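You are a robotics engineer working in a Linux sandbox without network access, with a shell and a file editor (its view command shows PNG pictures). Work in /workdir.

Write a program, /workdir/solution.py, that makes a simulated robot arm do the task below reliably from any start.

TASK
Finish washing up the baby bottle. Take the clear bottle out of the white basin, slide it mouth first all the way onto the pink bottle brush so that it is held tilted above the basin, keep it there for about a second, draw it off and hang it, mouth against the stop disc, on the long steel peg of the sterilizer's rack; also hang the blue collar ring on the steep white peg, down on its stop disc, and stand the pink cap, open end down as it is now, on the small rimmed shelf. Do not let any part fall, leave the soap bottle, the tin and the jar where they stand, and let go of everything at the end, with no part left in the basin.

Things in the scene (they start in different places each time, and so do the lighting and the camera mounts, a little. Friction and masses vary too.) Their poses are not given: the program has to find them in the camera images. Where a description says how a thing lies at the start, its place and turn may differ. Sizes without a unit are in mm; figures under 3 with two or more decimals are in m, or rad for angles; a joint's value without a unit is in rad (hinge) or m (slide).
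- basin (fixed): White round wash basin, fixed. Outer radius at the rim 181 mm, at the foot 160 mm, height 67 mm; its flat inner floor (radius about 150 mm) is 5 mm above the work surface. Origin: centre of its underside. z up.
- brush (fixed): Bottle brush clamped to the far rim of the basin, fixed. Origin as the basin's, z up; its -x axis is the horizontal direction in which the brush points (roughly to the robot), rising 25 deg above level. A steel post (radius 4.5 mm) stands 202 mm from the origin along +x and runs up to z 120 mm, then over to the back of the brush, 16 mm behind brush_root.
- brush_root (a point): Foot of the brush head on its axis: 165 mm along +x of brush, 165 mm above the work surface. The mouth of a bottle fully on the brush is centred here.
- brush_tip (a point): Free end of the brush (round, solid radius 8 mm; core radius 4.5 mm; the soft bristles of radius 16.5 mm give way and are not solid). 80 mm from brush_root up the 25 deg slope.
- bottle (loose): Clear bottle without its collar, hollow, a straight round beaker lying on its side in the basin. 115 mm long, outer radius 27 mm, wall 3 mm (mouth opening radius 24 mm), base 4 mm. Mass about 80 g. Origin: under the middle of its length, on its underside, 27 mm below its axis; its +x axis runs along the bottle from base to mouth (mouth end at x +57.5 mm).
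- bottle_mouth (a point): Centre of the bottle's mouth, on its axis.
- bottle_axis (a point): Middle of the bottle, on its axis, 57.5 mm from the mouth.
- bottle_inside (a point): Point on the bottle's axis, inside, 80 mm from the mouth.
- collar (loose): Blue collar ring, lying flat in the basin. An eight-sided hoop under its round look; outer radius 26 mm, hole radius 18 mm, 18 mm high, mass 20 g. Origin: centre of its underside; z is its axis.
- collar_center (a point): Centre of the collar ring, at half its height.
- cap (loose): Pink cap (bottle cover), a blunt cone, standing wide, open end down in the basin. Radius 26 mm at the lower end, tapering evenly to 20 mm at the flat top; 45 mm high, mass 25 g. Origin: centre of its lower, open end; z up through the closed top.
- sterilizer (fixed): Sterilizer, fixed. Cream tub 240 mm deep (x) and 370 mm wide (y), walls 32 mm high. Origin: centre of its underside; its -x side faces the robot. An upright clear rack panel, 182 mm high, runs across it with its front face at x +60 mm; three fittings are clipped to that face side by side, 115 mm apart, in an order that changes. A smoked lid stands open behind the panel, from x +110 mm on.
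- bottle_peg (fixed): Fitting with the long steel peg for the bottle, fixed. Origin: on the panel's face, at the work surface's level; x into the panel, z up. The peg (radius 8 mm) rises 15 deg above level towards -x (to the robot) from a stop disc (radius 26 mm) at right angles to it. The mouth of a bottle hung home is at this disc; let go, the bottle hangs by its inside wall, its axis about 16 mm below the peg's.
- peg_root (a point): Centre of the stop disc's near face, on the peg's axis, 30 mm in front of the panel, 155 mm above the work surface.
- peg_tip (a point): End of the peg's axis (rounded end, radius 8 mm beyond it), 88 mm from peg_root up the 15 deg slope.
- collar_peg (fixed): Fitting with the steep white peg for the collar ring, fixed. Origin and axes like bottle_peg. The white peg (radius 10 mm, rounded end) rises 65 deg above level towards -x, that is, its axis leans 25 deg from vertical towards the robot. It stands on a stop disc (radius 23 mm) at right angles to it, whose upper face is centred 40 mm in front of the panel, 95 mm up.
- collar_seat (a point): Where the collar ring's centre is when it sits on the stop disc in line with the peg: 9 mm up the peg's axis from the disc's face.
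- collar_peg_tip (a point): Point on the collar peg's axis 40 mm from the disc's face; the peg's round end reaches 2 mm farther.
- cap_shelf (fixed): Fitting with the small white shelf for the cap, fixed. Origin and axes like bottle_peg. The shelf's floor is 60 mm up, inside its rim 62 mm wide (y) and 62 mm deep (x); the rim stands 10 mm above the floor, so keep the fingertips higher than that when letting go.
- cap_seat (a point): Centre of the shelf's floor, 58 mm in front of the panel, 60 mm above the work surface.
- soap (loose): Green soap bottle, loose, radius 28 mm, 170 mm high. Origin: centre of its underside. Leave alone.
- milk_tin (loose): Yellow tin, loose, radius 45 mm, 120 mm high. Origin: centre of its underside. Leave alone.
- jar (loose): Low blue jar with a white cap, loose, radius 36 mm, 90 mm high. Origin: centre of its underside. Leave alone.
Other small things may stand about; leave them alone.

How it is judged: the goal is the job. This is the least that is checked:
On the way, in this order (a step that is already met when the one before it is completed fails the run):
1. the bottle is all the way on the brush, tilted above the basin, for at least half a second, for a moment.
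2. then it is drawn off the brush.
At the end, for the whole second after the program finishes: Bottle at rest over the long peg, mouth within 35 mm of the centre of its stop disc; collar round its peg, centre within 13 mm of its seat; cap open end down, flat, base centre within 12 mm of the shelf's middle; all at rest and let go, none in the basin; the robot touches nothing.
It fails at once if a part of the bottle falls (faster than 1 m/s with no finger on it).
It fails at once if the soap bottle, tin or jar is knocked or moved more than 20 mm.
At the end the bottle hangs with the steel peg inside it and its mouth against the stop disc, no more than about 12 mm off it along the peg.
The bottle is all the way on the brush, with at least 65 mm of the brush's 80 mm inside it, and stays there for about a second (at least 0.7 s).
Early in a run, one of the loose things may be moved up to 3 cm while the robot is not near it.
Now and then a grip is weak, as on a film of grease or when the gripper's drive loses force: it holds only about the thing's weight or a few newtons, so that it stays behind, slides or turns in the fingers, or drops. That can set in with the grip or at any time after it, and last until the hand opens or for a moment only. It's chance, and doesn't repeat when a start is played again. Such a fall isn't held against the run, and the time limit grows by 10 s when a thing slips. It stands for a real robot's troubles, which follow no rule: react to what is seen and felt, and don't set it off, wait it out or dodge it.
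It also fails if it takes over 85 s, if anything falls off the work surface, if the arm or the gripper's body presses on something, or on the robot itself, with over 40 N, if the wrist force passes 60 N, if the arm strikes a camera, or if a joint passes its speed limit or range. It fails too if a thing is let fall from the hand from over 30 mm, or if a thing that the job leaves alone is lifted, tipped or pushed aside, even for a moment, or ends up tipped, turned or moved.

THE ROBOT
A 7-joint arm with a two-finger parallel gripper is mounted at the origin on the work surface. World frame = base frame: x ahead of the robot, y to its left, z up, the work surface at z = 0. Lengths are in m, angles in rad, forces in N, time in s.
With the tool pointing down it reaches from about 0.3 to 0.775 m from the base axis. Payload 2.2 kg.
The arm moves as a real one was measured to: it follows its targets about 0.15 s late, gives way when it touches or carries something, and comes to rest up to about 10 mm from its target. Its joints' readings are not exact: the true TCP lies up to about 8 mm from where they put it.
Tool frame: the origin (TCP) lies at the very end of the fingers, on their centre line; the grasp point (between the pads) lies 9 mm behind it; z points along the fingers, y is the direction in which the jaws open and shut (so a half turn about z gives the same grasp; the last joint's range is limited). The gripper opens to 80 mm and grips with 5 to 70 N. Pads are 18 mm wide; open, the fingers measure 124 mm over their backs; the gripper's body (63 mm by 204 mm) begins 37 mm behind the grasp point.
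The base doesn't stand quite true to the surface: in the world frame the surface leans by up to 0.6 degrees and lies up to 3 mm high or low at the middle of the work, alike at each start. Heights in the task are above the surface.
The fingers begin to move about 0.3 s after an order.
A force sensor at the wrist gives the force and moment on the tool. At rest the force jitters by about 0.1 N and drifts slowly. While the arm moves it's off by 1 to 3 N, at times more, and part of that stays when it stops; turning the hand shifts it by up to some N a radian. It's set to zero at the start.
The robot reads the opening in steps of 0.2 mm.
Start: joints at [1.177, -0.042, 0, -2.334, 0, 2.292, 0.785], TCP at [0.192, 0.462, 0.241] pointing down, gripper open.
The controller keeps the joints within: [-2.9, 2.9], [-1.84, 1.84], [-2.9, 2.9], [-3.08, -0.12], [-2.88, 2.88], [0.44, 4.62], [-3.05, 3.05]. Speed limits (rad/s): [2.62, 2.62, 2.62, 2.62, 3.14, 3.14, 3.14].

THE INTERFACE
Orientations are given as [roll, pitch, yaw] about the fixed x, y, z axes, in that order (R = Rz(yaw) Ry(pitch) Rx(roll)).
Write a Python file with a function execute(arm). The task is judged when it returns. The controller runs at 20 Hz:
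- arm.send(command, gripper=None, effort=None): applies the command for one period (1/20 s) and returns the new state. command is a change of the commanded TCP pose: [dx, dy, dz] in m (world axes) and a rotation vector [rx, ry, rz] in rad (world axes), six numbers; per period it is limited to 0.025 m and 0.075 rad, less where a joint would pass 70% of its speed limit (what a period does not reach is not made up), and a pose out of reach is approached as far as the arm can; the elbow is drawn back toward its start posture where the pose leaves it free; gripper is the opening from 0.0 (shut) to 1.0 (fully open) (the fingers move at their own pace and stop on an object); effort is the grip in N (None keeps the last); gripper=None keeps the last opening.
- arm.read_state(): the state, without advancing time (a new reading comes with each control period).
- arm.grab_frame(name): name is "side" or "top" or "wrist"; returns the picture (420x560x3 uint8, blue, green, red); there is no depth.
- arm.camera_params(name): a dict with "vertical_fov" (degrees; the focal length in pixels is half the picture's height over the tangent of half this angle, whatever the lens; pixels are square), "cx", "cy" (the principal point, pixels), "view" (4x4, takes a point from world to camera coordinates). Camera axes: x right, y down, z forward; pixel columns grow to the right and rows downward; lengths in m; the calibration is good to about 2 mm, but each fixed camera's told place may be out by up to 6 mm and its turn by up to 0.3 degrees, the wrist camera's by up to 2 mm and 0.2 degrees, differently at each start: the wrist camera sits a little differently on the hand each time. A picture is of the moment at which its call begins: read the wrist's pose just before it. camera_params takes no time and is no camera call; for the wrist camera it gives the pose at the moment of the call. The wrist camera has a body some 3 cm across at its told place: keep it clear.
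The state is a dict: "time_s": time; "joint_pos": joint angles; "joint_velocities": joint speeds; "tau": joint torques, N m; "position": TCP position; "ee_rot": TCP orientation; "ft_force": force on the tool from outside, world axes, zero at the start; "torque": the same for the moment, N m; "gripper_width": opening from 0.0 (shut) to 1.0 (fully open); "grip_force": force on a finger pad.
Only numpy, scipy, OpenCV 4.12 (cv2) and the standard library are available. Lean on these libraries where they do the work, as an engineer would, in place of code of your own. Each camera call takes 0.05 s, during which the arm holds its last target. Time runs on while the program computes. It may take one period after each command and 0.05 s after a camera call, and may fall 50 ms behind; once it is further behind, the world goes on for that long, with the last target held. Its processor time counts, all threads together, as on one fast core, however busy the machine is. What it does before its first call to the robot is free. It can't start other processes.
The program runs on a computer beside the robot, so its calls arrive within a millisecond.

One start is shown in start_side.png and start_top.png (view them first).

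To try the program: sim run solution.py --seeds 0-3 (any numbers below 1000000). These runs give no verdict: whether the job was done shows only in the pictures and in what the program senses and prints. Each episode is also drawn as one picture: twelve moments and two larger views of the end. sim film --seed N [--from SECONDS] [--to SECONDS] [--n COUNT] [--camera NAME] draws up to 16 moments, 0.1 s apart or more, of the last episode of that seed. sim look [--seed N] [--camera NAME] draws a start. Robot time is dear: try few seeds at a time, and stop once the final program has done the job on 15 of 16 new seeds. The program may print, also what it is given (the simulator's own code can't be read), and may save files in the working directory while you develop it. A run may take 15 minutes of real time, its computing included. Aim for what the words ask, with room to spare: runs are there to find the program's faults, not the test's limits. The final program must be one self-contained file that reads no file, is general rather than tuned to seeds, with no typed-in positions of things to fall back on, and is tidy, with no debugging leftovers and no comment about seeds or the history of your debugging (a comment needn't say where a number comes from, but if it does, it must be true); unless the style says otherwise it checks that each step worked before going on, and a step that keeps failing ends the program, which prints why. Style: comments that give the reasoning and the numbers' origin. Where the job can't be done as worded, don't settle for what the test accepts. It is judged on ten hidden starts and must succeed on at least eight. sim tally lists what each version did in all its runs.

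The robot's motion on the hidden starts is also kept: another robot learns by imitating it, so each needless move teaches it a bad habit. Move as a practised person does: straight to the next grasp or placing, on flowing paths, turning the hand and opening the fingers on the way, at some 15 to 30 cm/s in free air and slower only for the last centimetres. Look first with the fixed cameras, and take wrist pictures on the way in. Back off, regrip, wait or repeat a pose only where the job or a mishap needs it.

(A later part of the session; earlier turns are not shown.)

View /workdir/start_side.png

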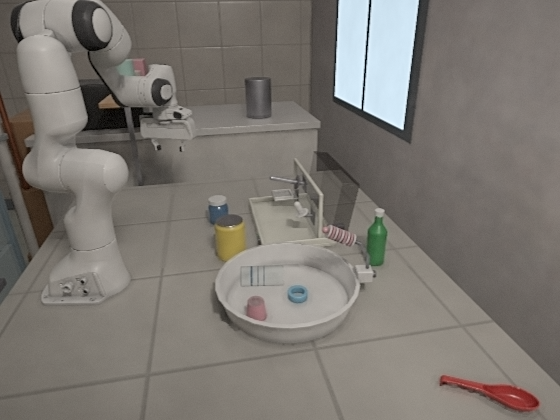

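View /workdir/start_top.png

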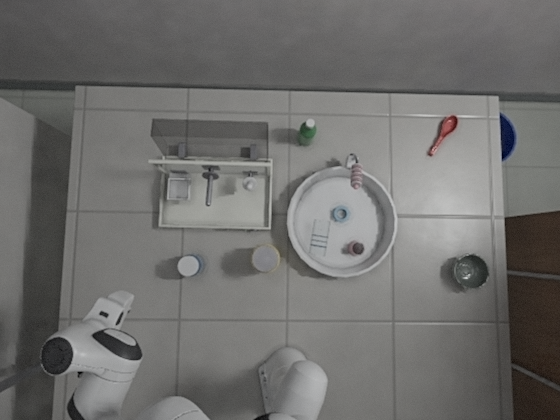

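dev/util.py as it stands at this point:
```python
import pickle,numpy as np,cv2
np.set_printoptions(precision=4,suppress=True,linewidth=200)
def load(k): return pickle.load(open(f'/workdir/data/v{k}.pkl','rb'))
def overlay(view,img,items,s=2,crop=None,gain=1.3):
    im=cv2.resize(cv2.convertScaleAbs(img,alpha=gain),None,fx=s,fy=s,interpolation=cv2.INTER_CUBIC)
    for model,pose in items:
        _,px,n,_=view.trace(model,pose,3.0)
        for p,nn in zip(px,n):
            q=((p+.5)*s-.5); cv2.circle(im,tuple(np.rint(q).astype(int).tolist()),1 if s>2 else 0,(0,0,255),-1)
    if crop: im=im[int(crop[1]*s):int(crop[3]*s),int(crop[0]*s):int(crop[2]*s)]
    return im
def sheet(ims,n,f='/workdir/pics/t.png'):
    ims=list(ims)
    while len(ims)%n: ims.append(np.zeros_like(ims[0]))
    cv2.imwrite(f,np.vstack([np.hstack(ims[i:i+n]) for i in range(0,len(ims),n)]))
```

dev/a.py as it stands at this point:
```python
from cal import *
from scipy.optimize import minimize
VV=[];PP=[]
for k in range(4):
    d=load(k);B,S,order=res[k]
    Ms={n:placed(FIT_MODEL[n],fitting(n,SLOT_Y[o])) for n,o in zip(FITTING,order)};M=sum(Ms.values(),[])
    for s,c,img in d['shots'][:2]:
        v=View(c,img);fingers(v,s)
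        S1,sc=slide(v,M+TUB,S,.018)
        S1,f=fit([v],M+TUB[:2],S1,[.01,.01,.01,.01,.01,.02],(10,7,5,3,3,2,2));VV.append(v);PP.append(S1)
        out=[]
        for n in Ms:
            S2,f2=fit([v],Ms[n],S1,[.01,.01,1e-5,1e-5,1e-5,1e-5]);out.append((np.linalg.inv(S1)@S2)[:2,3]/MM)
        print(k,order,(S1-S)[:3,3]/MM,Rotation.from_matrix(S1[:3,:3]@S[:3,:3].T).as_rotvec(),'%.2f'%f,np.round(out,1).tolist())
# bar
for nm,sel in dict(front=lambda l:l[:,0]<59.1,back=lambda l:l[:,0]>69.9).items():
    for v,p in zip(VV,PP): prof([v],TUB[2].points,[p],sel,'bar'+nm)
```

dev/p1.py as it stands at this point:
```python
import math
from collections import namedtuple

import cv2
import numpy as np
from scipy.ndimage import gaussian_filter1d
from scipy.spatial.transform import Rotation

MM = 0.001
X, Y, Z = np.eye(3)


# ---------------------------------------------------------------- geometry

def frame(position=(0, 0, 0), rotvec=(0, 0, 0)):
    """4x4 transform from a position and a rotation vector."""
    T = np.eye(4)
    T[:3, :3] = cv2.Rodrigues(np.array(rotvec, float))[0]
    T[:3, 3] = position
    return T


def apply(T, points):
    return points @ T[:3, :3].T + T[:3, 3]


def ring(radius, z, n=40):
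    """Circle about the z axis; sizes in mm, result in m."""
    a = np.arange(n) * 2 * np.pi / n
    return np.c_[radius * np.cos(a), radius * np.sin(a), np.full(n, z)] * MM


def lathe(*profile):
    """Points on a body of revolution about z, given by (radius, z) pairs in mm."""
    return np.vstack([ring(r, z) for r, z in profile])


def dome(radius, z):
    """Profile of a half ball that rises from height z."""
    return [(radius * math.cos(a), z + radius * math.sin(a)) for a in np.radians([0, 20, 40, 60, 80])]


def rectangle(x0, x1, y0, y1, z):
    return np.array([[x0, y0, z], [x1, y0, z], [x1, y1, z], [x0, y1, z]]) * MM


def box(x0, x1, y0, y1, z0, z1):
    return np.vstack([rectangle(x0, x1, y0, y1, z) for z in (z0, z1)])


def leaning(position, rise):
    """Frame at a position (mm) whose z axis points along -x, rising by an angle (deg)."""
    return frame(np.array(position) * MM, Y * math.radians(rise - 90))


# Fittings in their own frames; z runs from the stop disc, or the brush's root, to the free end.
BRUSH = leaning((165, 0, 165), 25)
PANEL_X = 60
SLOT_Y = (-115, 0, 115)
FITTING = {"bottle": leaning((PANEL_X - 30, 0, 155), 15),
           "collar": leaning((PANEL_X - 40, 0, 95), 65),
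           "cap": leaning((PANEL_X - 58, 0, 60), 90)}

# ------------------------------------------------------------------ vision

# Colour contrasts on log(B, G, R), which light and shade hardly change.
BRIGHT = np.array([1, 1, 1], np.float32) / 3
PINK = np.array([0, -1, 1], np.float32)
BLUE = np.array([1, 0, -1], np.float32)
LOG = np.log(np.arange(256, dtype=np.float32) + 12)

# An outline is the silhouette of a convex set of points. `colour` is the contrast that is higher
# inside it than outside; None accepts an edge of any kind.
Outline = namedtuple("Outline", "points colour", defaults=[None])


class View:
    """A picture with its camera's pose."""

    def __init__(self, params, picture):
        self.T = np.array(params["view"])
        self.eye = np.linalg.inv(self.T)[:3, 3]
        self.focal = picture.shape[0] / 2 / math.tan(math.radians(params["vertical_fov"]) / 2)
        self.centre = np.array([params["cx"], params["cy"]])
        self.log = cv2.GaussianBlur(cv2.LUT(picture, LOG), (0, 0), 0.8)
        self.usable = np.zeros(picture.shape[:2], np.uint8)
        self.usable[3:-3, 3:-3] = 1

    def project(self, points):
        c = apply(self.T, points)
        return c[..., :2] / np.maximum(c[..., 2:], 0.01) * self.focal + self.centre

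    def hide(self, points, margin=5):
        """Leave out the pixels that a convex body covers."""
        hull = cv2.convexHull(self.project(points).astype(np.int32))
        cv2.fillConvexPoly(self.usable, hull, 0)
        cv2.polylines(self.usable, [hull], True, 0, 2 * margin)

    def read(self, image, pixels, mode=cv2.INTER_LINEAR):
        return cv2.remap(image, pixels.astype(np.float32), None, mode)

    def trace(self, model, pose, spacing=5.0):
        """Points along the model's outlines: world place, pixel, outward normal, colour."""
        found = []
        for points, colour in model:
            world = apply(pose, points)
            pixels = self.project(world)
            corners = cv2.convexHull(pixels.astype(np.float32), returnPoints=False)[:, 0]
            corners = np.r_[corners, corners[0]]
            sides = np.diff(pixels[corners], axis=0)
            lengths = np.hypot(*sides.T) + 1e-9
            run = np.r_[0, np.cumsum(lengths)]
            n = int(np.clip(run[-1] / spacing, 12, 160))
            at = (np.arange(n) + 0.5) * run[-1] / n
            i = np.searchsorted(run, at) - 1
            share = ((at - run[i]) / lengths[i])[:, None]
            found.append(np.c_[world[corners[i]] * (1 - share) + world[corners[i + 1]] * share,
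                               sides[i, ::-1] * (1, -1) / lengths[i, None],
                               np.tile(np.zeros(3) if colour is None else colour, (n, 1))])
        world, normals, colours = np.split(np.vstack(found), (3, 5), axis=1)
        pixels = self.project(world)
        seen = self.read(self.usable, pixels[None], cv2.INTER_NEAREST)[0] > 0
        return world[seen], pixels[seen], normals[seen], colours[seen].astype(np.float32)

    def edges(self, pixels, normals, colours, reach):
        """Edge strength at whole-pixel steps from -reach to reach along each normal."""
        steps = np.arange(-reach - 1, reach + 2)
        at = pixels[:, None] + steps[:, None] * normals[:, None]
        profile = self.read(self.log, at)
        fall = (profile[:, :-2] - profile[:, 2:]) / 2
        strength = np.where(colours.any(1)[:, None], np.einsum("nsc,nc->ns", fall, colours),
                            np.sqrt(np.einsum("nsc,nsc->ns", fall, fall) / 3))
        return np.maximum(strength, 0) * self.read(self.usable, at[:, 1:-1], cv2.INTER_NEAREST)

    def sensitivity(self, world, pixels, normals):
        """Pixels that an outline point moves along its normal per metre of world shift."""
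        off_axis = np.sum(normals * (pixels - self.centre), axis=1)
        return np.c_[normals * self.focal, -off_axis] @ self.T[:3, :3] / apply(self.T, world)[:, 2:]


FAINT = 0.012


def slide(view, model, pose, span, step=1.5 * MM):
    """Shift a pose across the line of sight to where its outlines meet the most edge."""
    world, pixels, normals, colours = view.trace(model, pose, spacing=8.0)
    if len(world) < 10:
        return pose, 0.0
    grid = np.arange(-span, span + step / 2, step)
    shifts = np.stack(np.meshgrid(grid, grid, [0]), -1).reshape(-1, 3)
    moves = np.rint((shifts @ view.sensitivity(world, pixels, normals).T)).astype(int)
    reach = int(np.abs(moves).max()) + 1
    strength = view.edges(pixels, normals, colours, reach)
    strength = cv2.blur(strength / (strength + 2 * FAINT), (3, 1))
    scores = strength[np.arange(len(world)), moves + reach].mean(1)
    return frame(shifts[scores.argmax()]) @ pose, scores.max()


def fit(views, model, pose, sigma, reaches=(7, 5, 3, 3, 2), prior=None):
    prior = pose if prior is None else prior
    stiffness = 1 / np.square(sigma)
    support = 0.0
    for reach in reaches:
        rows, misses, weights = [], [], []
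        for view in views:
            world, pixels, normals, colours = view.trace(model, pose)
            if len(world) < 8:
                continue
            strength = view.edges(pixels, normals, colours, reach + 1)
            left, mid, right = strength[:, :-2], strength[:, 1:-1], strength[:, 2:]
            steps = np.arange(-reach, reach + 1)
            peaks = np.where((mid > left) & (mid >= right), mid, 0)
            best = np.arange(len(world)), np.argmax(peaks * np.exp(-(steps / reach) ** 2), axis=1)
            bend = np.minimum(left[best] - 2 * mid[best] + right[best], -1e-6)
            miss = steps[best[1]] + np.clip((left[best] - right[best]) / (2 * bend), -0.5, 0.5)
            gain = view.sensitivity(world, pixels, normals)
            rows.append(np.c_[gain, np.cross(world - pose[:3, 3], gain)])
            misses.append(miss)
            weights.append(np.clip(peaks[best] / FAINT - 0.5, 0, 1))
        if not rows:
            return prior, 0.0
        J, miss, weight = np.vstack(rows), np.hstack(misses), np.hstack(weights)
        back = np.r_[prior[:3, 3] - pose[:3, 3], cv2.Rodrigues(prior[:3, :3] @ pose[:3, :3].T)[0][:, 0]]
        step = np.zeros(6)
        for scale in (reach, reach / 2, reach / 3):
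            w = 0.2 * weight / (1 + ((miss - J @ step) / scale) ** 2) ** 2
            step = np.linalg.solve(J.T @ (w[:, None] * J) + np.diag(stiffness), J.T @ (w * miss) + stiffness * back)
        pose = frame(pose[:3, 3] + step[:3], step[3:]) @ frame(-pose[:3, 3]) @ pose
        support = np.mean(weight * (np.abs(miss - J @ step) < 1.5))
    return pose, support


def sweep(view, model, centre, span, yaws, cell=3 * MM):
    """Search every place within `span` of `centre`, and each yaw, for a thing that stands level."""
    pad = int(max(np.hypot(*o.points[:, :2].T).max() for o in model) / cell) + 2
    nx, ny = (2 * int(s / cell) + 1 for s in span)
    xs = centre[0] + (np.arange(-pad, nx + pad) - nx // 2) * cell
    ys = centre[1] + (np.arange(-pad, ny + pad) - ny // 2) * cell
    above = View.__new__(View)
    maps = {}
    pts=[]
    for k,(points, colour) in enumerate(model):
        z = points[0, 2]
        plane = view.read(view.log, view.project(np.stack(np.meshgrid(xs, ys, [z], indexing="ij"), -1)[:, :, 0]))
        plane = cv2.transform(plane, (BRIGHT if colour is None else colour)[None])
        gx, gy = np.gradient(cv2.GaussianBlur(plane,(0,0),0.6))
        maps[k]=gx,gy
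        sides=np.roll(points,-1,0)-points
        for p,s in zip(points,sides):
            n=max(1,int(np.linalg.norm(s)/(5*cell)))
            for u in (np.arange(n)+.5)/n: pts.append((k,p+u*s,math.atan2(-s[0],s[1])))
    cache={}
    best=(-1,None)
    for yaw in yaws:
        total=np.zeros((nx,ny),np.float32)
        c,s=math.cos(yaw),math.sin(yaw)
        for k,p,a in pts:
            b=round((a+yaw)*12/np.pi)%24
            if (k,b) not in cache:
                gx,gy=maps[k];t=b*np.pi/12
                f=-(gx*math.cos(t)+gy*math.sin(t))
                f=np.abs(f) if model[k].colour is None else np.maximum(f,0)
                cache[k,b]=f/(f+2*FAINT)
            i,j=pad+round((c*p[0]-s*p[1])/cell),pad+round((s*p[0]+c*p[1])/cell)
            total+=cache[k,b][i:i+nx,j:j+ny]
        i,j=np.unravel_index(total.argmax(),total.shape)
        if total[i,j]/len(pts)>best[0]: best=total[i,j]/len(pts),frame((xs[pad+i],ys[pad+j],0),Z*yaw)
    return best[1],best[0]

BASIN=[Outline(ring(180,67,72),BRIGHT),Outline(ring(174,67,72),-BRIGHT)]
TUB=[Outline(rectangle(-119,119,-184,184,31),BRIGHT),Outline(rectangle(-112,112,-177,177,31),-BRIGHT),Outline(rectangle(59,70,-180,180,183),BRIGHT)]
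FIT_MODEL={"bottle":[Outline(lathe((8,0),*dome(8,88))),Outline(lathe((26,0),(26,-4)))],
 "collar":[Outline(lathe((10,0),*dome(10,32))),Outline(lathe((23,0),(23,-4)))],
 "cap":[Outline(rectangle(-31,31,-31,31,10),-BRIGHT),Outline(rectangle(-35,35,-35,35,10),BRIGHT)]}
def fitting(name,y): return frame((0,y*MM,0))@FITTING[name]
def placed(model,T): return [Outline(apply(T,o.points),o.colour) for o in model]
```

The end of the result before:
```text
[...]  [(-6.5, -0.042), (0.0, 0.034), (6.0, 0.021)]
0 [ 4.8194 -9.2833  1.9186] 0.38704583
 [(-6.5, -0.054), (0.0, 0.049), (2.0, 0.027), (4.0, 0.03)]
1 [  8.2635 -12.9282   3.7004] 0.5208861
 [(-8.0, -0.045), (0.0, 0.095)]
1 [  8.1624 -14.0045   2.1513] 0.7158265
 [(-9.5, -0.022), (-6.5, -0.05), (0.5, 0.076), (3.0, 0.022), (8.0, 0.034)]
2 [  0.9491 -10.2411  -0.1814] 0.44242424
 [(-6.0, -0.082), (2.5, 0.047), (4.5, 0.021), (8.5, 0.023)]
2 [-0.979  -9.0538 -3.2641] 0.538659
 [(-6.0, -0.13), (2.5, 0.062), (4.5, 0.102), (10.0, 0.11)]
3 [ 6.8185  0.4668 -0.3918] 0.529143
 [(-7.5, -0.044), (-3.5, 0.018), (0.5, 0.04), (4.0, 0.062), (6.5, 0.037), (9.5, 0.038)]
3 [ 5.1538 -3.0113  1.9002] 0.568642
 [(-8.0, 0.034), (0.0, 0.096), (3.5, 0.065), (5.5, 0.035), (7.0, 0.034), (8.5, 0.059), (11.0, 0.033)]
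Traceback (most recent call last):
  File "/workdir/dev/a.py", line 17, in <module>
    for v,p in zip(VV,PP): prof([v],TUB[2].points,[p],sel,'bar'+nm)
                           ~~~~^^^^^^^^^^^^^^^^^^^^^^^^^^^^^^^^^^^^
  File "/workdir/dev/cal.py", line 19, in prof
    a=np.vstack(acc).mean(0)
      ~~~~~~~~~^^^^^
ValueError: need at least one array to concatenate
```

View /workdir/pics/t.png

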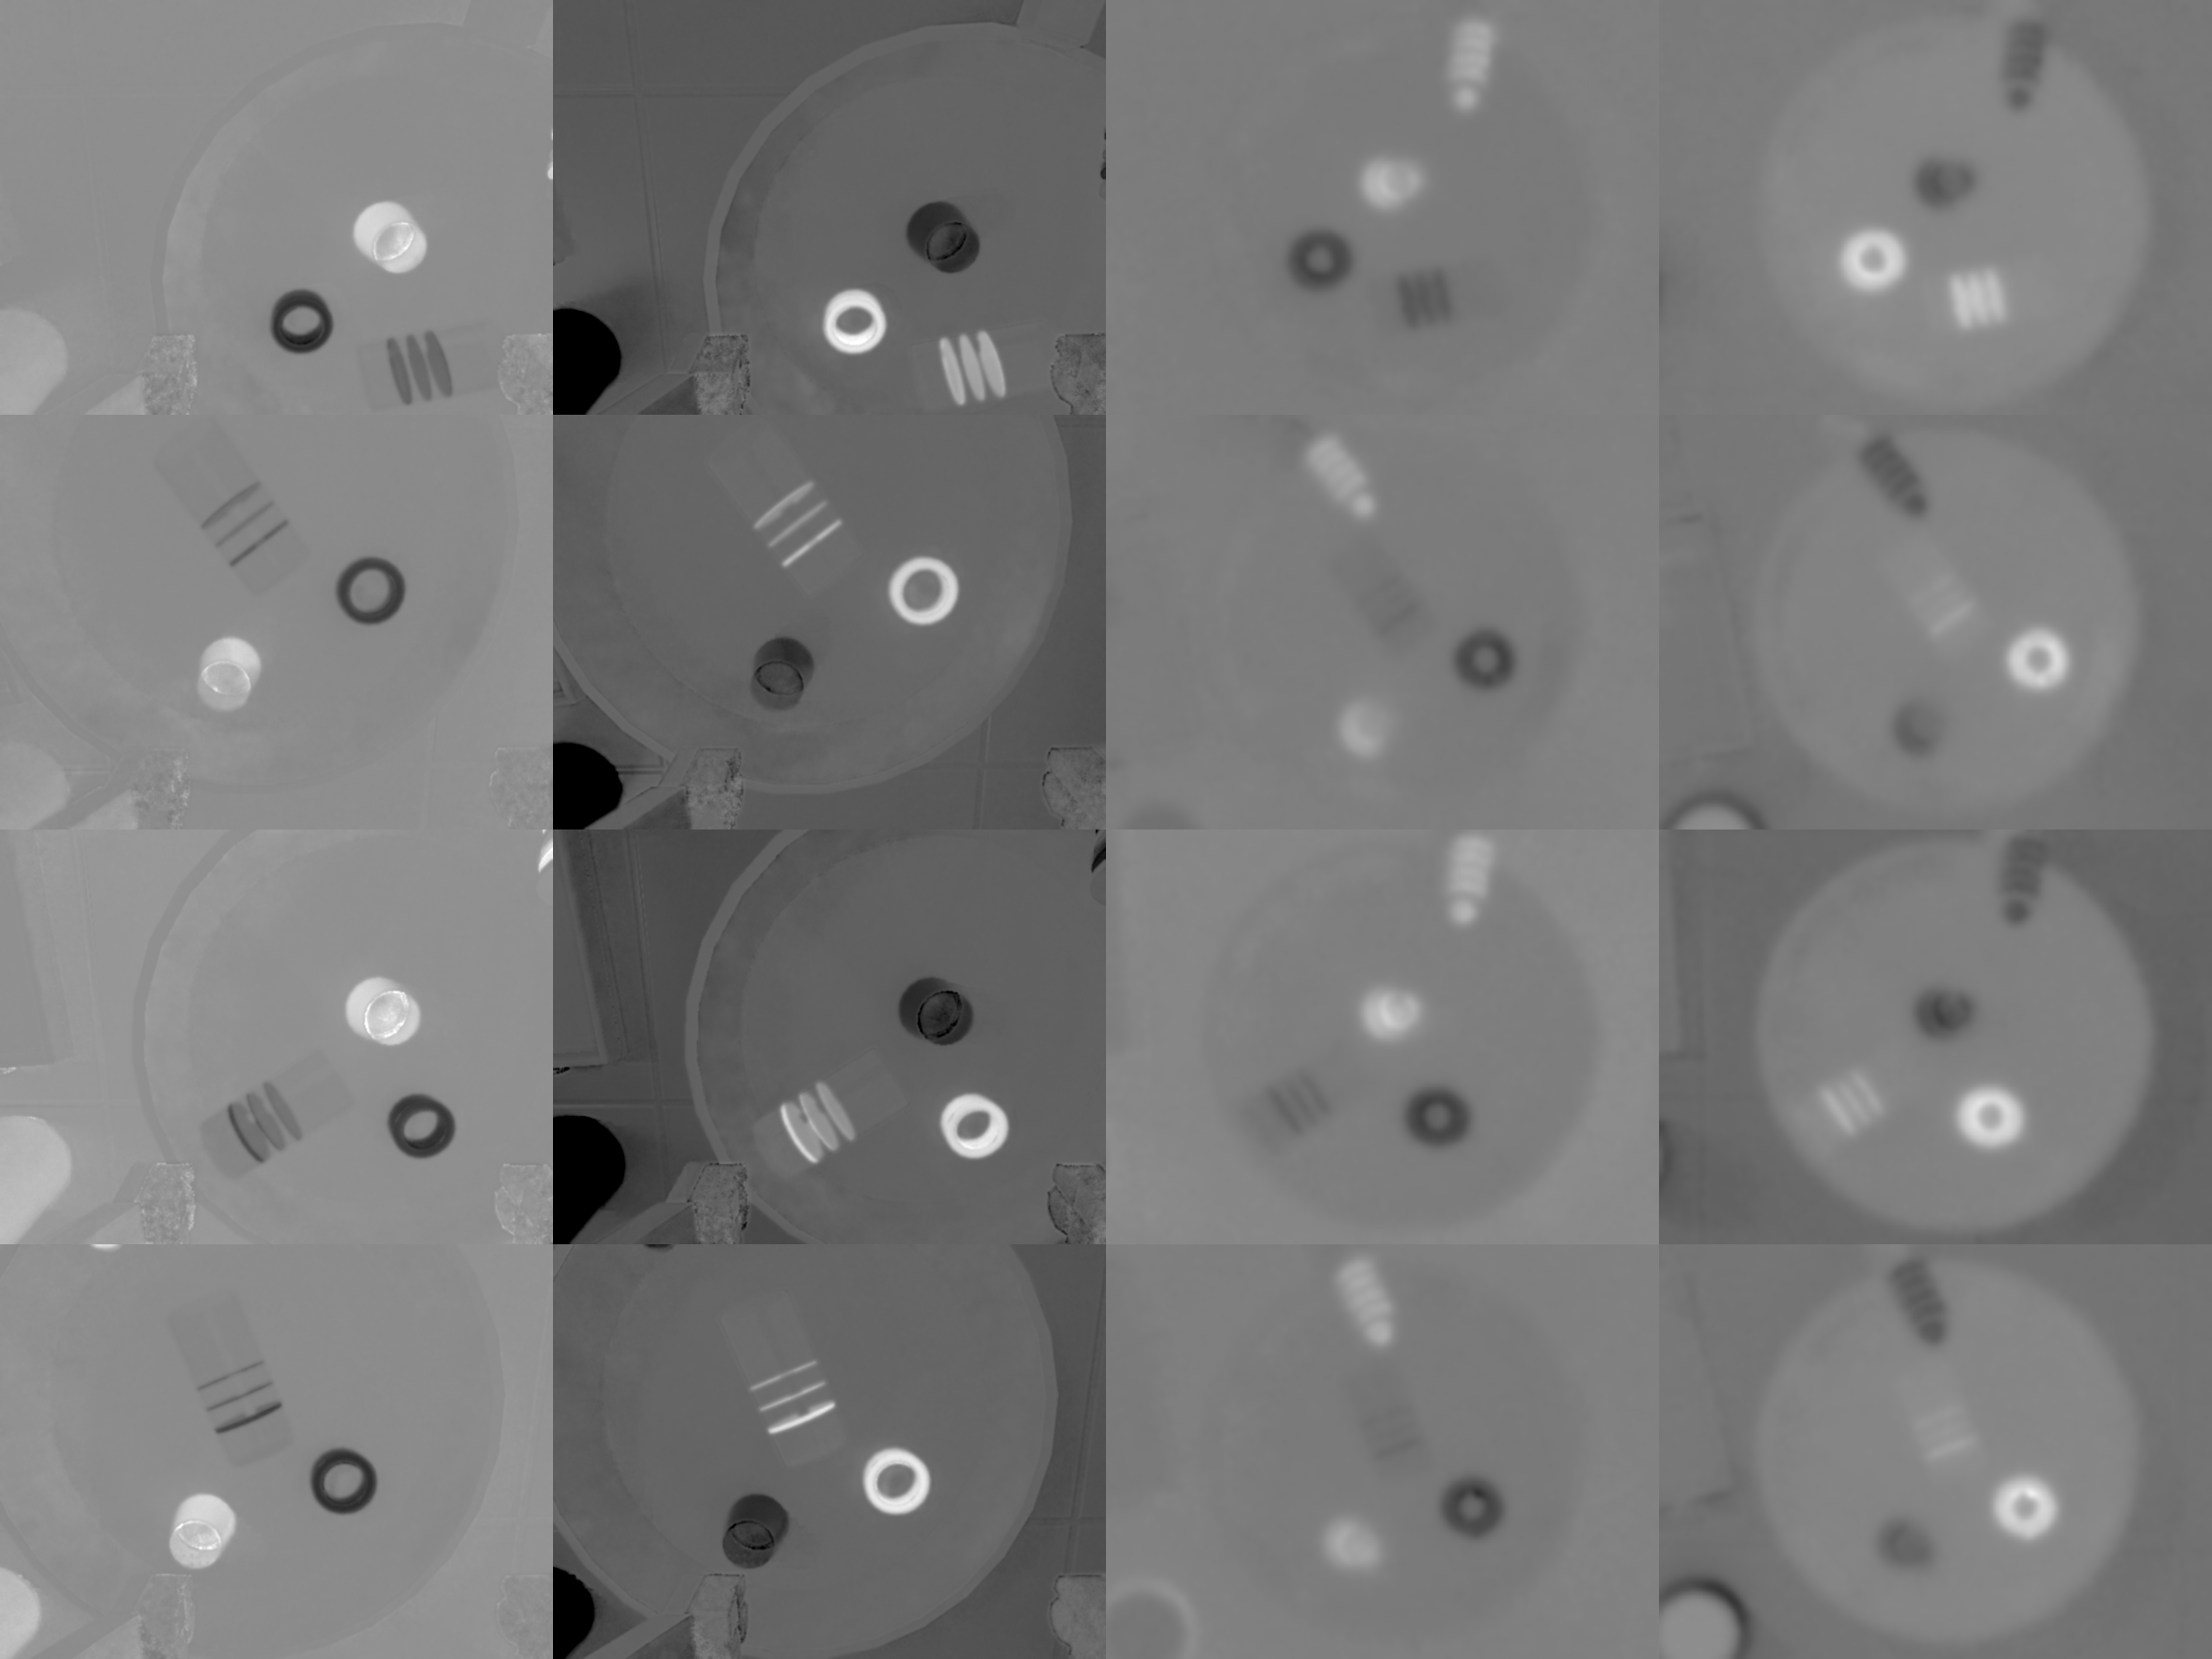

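```bash
cd /workdir; python3 - <<'E'
s=open('dev/p1.py').read()
a=s.index('FAINT = 0.012');b=s.index('def fit(');c=s.index('def sweep(')
slide='''FAINT = 0.012


def sweep(view, model, starts, span, cell=3 * MM):
    """For each starting pose, the level shift (within `span` in x and y) whose outlines meet the
    most edge. Returns (score, pose) pairs, best first.

    The picture is redrawn on a few level planes, where shifting the thing just shifts the plane's
    edge map, so a whole table is searched by adding array slices.
    """
    traces = [view.trace(model, pose, max(4.0, 0.012 * view.focal / np.linalg.norm(pose[:3, 3] - view.eye)), True) for pose in starts]
    marks = []
    for world, pixels, normals, colours in traces:
        level = np.rint(world[:, 2] / 0.03) * 0.03
        flat = view.eye + (world - view.eye) * ((level - view.eye[2]) / (world[:, 2] - view.eye[2]))[:, None]
        outward = view.sensitivity(world, pixels, normals)
        sector = np.rint(np.arctan2(outward[:, 1], outward[:, 0]) * 12 / np.pi).astype(int) % 24
        marks.append((np.rint(flat[:, :2] / cell).astype(int), level, sector, colours))
    half = (np.array(span) / cell).astype(int)
    cells = np.vstack([m[0] for m in marks])
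    low, high = cells.min(0) - half, cells.max(0) + half
    nx, ny = 2 * half + 1
    grid = np.mgrid[low[0]:high[0] + 1, low[1]:high[1] + 1].transpose(1, 2, 0) * cell

    @functools.cache
    def slopes(level, colour):
        pixels = view.project(np.dstack([grid, np.full(grid.shape[:2], level)]))
        plane = view.read(view.log, pixels) @ (np.float32(colour) if any(colour) else BRIGHT)
        usable = view.read(view.usable, pixels, cv2.INTER_NEAREST)
        return [g * usable for g in np.gradient(cv2.GaussianBlur(plane, (0, 0), 0.6))]

    @functools.cache
    def edge_map(level, sector, colour):
        gx, gy = slopes(level, colour)
        fall = -gx * math.cos(sector * np.pi / 12) - gy * math.sin(sector * np.pi / 12)
        fall = np.maximum(fall, 0) if any(colour) else np.abs(fall)
        return fall / (fall + 2 * FAINT)

    found = []
    for pose, (places, levels, sectors, colours) in zip(starts, marks):
        total = np.zeros((nx, ny), np.float32)
        for (i, j), level, sector, colour in zip((places - half - low).tolist(), levels.tolist(), sectors.tolist(), colours.tolist()):
            total += edge_map(level, sector, tuple(colour))[i:i + nx, j:j + ny]
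        shift = (np.array(np.unravel_index(total.argmax(), total.shape)) - half) * cell
        found.append((total.max() / len(places), frame((*shift, 0)) @ pose))
    return sorted(found, key=lambda f: -f[0])


def slide(view, model, pose, span, step=2 * MM):
    """Shift a pose, level, to where its outlines meet the most edge. Returns pose and score."""
    world, pixels, normals, colours = view.trace(model, pose)
    if len(world) < 10:
        return pose, 0.0
    some = slice(None, None, len(world) // 60 + 1)
    world, normals, colours = world[some], normals[some], colours[some]
    n = round(span / step)
    shifts = np.mgrid[-n:n + 1, -n:n + 1, :1].reshape(3, -1).T * step
    camera = np.float32(apply(view.T, world))[:, None] + np.float32(shifts @ view.T[:3, :3].T)
    at = camera[..., :2] / camera[..., 2:] * np.float32(view.focal) + np.float32(view.centre)
    # Compare just inside with just outside, far enough apart to catch an edge between steps.
    gap = np.float32(normals * np.maximum(1, 0.6 * step * view.focal / camera[:, :1, 2]))[:, None]
    strength = contrast((view.read(view.log, at - gap) - view.read(view.log, at + gap)) / 2, colours)
    strength *= view.read(view.usable, at, cv2.INTER_NEAREST)
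    scores = (strength / (strength + 3 * FAINT)).mean(0)
    return frame(shifts[scores.argmax()]) @ pose, scores.max()


def contrast(fall, colours):
    """Edge strength from the fall in log colour (outline points x samples x 3)."""
    weights = np.where(colours.any(1)[:, None], colours, BRIGHT)
    signed = (fall @ weights[:, :, None])[..., 0]
    return np.where(colours.any(1)[:, None], np.maximum(signed, 0), np.abs(signed))


'''
s=s[:a]+slide+s[b:c]+s[s.index('BASIN=['):]
s=s.replace('import math','import functools\nimport itertools\nimport math')
s=s.replace('def trace(self, model, pose, spacing=5.0):','def trace(self, model, pose, spacing=5.0, hidden_too=False):').replace('cv2.INTER_NEAREST)[0] > 0','cv2.INTER_NEAREST)[0] > -hidden_too')
s=s.replace('''        strength = np.where(colours.any(1)[:, None], np.einsum("nsc,nc->ns", fall, colours),
                            np.sqrt(np.einsum("nsc,nsc->ns", fall, fall) / 3))
        return np.maximum(strength, 0) * self''','''        return contrast(fall, colours) * self''')
s+='''
YELLOW=np.array([-1,.5,.5],np.float32);GREEN=np.array([-.5,1,-.5],np.float32)
PART={"cap":[Outline(lathe((26,0),(20,45)),PINK)],
"collar":[Outline(lathe((24.5,0),(26,2),(26,16),(24.5,18)),BLUE)],
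"bottle":[Outline(lathe((27,0),(27,115)),-PINK),Outline(lathe((27,0),(27,115)))]+[Outline(lathe((27,z-.5),(27,z+.5)),BLUE) for z in (57,72,87)]}
BRUSH_MODEL=placed([Outline(lathe(*dome(8,80),*dome(-8,80)),PINK),Outline(lathe((16.5,4),(16.5,68)),PINK)],BRUSH)
BY={"tin":[Outline(lathe((45,0),(45,117)),YELLOW),Outline(ring(42,120),-YELLOW),Outline(ring(43,120))],
"jar":[Outline(lathe((36,0),(36,68)),BLUE),Outline(ring(32,90),-BLUE),Outline(ring(33,90))],
"soap":[Outline(lathe((28,0),(28,110),(11,150)),GREEN)]}
def lying(p,yaw,z=.032): return frame((p[0],p[1],z),Z*yaw)@frame((.0575,0,0),-Y*np.pi/2)
'''
open('dev/p1.py','w').write(s)
E
cat > dev/a.py <<'E'
from p1 import *
from util import *
import time
ims=[];ims2=[];res={}
for k in range(28):
    d=load(k);img=np.mean(d['top'][1],0).astype(np.uint8);v=View(d['top'][0],img)
    simg=np.mean(d['side'][1],0).astype(np.uint8);sv=View(d['side'][0],simg)
    t=time.time()
    sb,B=sweep(v,BASIN,[frame((.55,0,0))],(0.25,0.55))[0]
    ss,S=sweep(v,TUB,[frame((.6,0,0),Z*a) for a in np.radians(np.arange(-36,37,1.5))],(0.25,0.55))[0]
    sg=[.01,.01,.004,1e-5,1e-5,.05]
    B,fb=fit([v],BASIN,B,sg,(3,3,2,2));S,fs=fit([v],TUB,S,sg,(2,2))
    sc=np.array([[slide(v,placed(FIT_MODEL[n],fitting(n,y)),S,.003,.0015)[1] for y in SLOT_Y] for n in FITTING])
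    ps=sorted([(sum(sc[i,p[i]] for i in range(3)),p) for p in itertools.permutations(range(3))])[::-1]
    order=ps[0][1]
    ax=apply(BRUSH,np.outer(np.linspace(5,80,12),Z)*MM);ya=np.radians(np.arange(-90,90,1.))
    pk=[(v.read(v.log,v.project(apply(frame(B[:3,3],Z*a),ax))[None])@PINK).mean() for a in ya]
    B=frame(B[:3,3],Z*ya[np.argmax(gaussian_filter1d(pk,2))])
    t1=time.time()
    P={};out=[]
    for n in BY:
        s,P[n]=sweep(v,BY[n],[frame((.5,0,0))],(.35,.5))[0];out.append(s)
    v.hide(apply(B,BRUSH_MODEL[0].points),2);v.hide(apply(B,BRUSH_MODEL[1].points),2)
    for n in('cap','collar'):
        s,P[n]=sweep(v,PART[n],[frame(B[:3,3]+Z*.005)],(.14,.14))[0];out.append(s)
    c=sweep(v,PART['bottle'],[lying(B[:2,3],a) for a in np.radians(np.arange(0,360,6))],(.12,.12))
    P['bottle']=c[0][1];alt=[x[0] for x in c if x[1][:3,2]@c[0][1][:3,2]<.5][0]
    print(k,'%.2f %.2f %.2f %.2f z %.3f %.3f t %.2f %.2f'%(sb,ss,fb,fs,B[2,3],S[2,3],t1-t,time.time()-t1),order,'%.2f'%(ps[0][0]-ps[1][0]),np.round(out,2),'%.2f %.2f'%(c[0][0],alt),'%.2f'%np.arctan2(B[1,0],B[0,0]))
    res[k]=B,S,order,P
    v.usable[:]=1
    it=[(BASIN+BRUSH_MODEL,B)]+[({**BY,**PART}[n],P[n]) for n in P]
    ims.append(overlay(v,img,it,2.2,(170,110,430,295)))
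sheet(ims,4);pickle.dump(res,open('/workdir/data/res2.pkl','wb'))
E
python3 dev/a.py
```

View /workdir/pics/t.png

```text
0 0.55 0.54 0.73 0.80 z 0.000 0.001 t 0.38 0.21 (1, 2, 0) 0.38 [0.41 0.33 0.46 0.44 0.56] 0.32 0.31 -0.30
1 0.48 0.63 0.63 0.85 z -0.001 0.000 t 0.35 0.15 (2, 0, 1) 0.42 [0.29 0.37 0.48 0.32 0.59] 0.29 0.29 0.51
2 0.54 0.51 0.71 0.72 z -0.000 0.001 t 0.30 0.15 (0, 2, 1) 0.26 [0.31 0.39 0.41 0.48 0.61] 0.30 0.30 -0.30
3 0.55 0.55 0.76 0.83 z 0.000 0.001 t 0.30 0.14 (0, 2, 1) 0.22 [0.33 0.36 0.44 0.37 0.59] 0.29 0.29 0.30
4 0.50 0.56 0.66 0.85 z -0.001 0.001 t 0.29 0.17 (1, 0, 2) 0.23 [0.32 0.4  0.47 0.38 0.6 ] 0.32 0.30 0.19
5 0.55 0.55 0.71 0.77 z -0.001 0.000 t 0.30 0.15 (0, 2, 1) 0.27 [0.39 0.36 0.44 0.41 0.55] 0.32 0.30 -0.02
6 0.46 0.56 0.71 0.89 z -0.001 0.001 t 0.30 0.14 (0, 1, 2) 0.47 [0.29 0.32 0.41 0.37 0.57] 0.30 0.29 0.02
7 0.51 0.57 0.61 0.86 z -0.001 0.001 t 0.29 0.15 (2, 0, 1) 0.28 [0.33 0.42 0.45 0.43 0.61] 0.30 0.30 -0.21
8 0.55 0.66 0.74 0.89 z 0.000 0.002 t 0.30 0.19 (0, 2, 1) 0.32 [0.37 0.42 0.49 0.4  0.61] 0.33 0.31 0.07
9 0.51 0.49 0.68 0.74 z -0.001 0.001 t 0.42 0.21 (1, 0, 2) 0.29 [0.37 0.36 0.43 0.44 0.55] 0.32 0.30 0.23
10 0.48 0.58 0.73 0.85 z -0.001 0.001 t 0.42 0.22 (2, 1, 0) 0.44 [0.38 0.31 0.42 0.33 0.55] 0.29 0.28 -0.09
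11 0.52 0.57 0.69 0.82 z -0.001 0.001 t 0.42 0.22 (0, 1, 2) 0.42 [0.37 0.33 0.48 0.38 0.55] 0.29 0.29 -0.28
12 0.47 0.58 0.69 0.81 z -0.001 0.001 t 0.43 0.22 (2, 0, 1) 0.37 [0.3  0.43 0.43 0.43 0.59] 0.31 0.30 -0.52
13 0.49 0.51 0.71 0.74 z -0.000 0.001 t 0.42 0.22 (1, 0, 2) 0.23 [0.33 0.34 0.38 0.37 0.57] 0.28 0.27 -0.09
14 0.50 0.52 0.71 0.72 z -0.000 0.001 t 0.44 0.22 (0, 1, 2) 0.34 [0.32 0.42 0.47 0.44 0.61] 0.31 0.29 0.21
15 0.49 0.55 0.80 0.79 z 0.000 0.001 t 0.43 0.22 (0, 2, 1) 0.30 [0.34 0.41 0.34 0.29 0.51] 0.27 0.26 -0.03
16 0.47 0.64 0.63 0.88 z -0.001 0.001 t 0.44 0.22 (0, 1, 2) 0.43 [0.33 0.43 0.41 0.44 0.6 ] 0.30 0.30 -0.26
17 0.49 0.51 0.65 0.79 z -0.001 0.001 t 0.43 0.21 (2, 0, 1) 0.30 [0.36 0.29 0.44 0.38 0.56] 0.26 0.25 -0.42
18 0.51 0.56 0.65 0.88 z -0.001 0.001 t 0.42 0.22 (2, 1, 0) 0.38 [0.33 0.36 0.46 0.41 0.62] 0.32 0.31 -0.26
19 0.38 0.54 0.44 0.84 z -0.000 0.001 t 0.42 0.22 (0, 1, 2) 0.36 [0.35 0.39 0.37 0.37 0.56] 0.26 0.25 -0.40
20 0.51 0.66 0.77 0.93 z 0.000 0.002 t 0.41 0.22 (2, 0, 1) 0.38 [0.33 0.4  0.45 0.28 0.48] 0.26 0.25 0.09
21 0.52 0.57 0.66 0.84 z -0.000 0.001 t 0.41 0.21 (0, 2, 1) 0.20 [0.31 0.39 0.35 0.38 0.59] 0.27 0.26 -0.37
22 0.53 0.63 0.65 0.91 z -0.000 0.001 t 0.42 0.22 (0, 1, 2) 0.36 [0.36 0.43 0.43 0.42 0.61] 0.31 0.28 0.09
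23 0.46 0.56 0.70 0.84 z -0.001 0.001 t 0.42 0.23 (2, 1, 0) 0.33 [0.33 0.39 0.42 0.45 0.61] 0.31 0.30 -0.44
24 0.51 0.50 0.62 0.74 z -0.001 0.001 t 0.41 0.21 (1, 0, 2) 0.30 [0.35 0.34 0.43 0.4  0.58] 0.28 0.27 0.19
25 0.45 0.63 0.70 0.89 z -0.001 0.001 t 0.40 0.21 (1, 2, 0) 0.36 [0.29 0.37 0.32 0.29 0.55] 0.27 0.27 0.00
26 0.48 0.66 0.67 0.91 z -0.001 0.001 t 0.41 0.22 (1, 0, 2) 0.38 [0.28 0.36 0.43 0.32 0.56] 0.27 0.23 0.07
27 0.51 0.64 0.75 0.91 z 0.000 0.001 t 0.36 0.15 (2, 1, 0) 0.33 [0.31 0.37 0.4  0.39 0.56] 0.31 0.29 0.10
```

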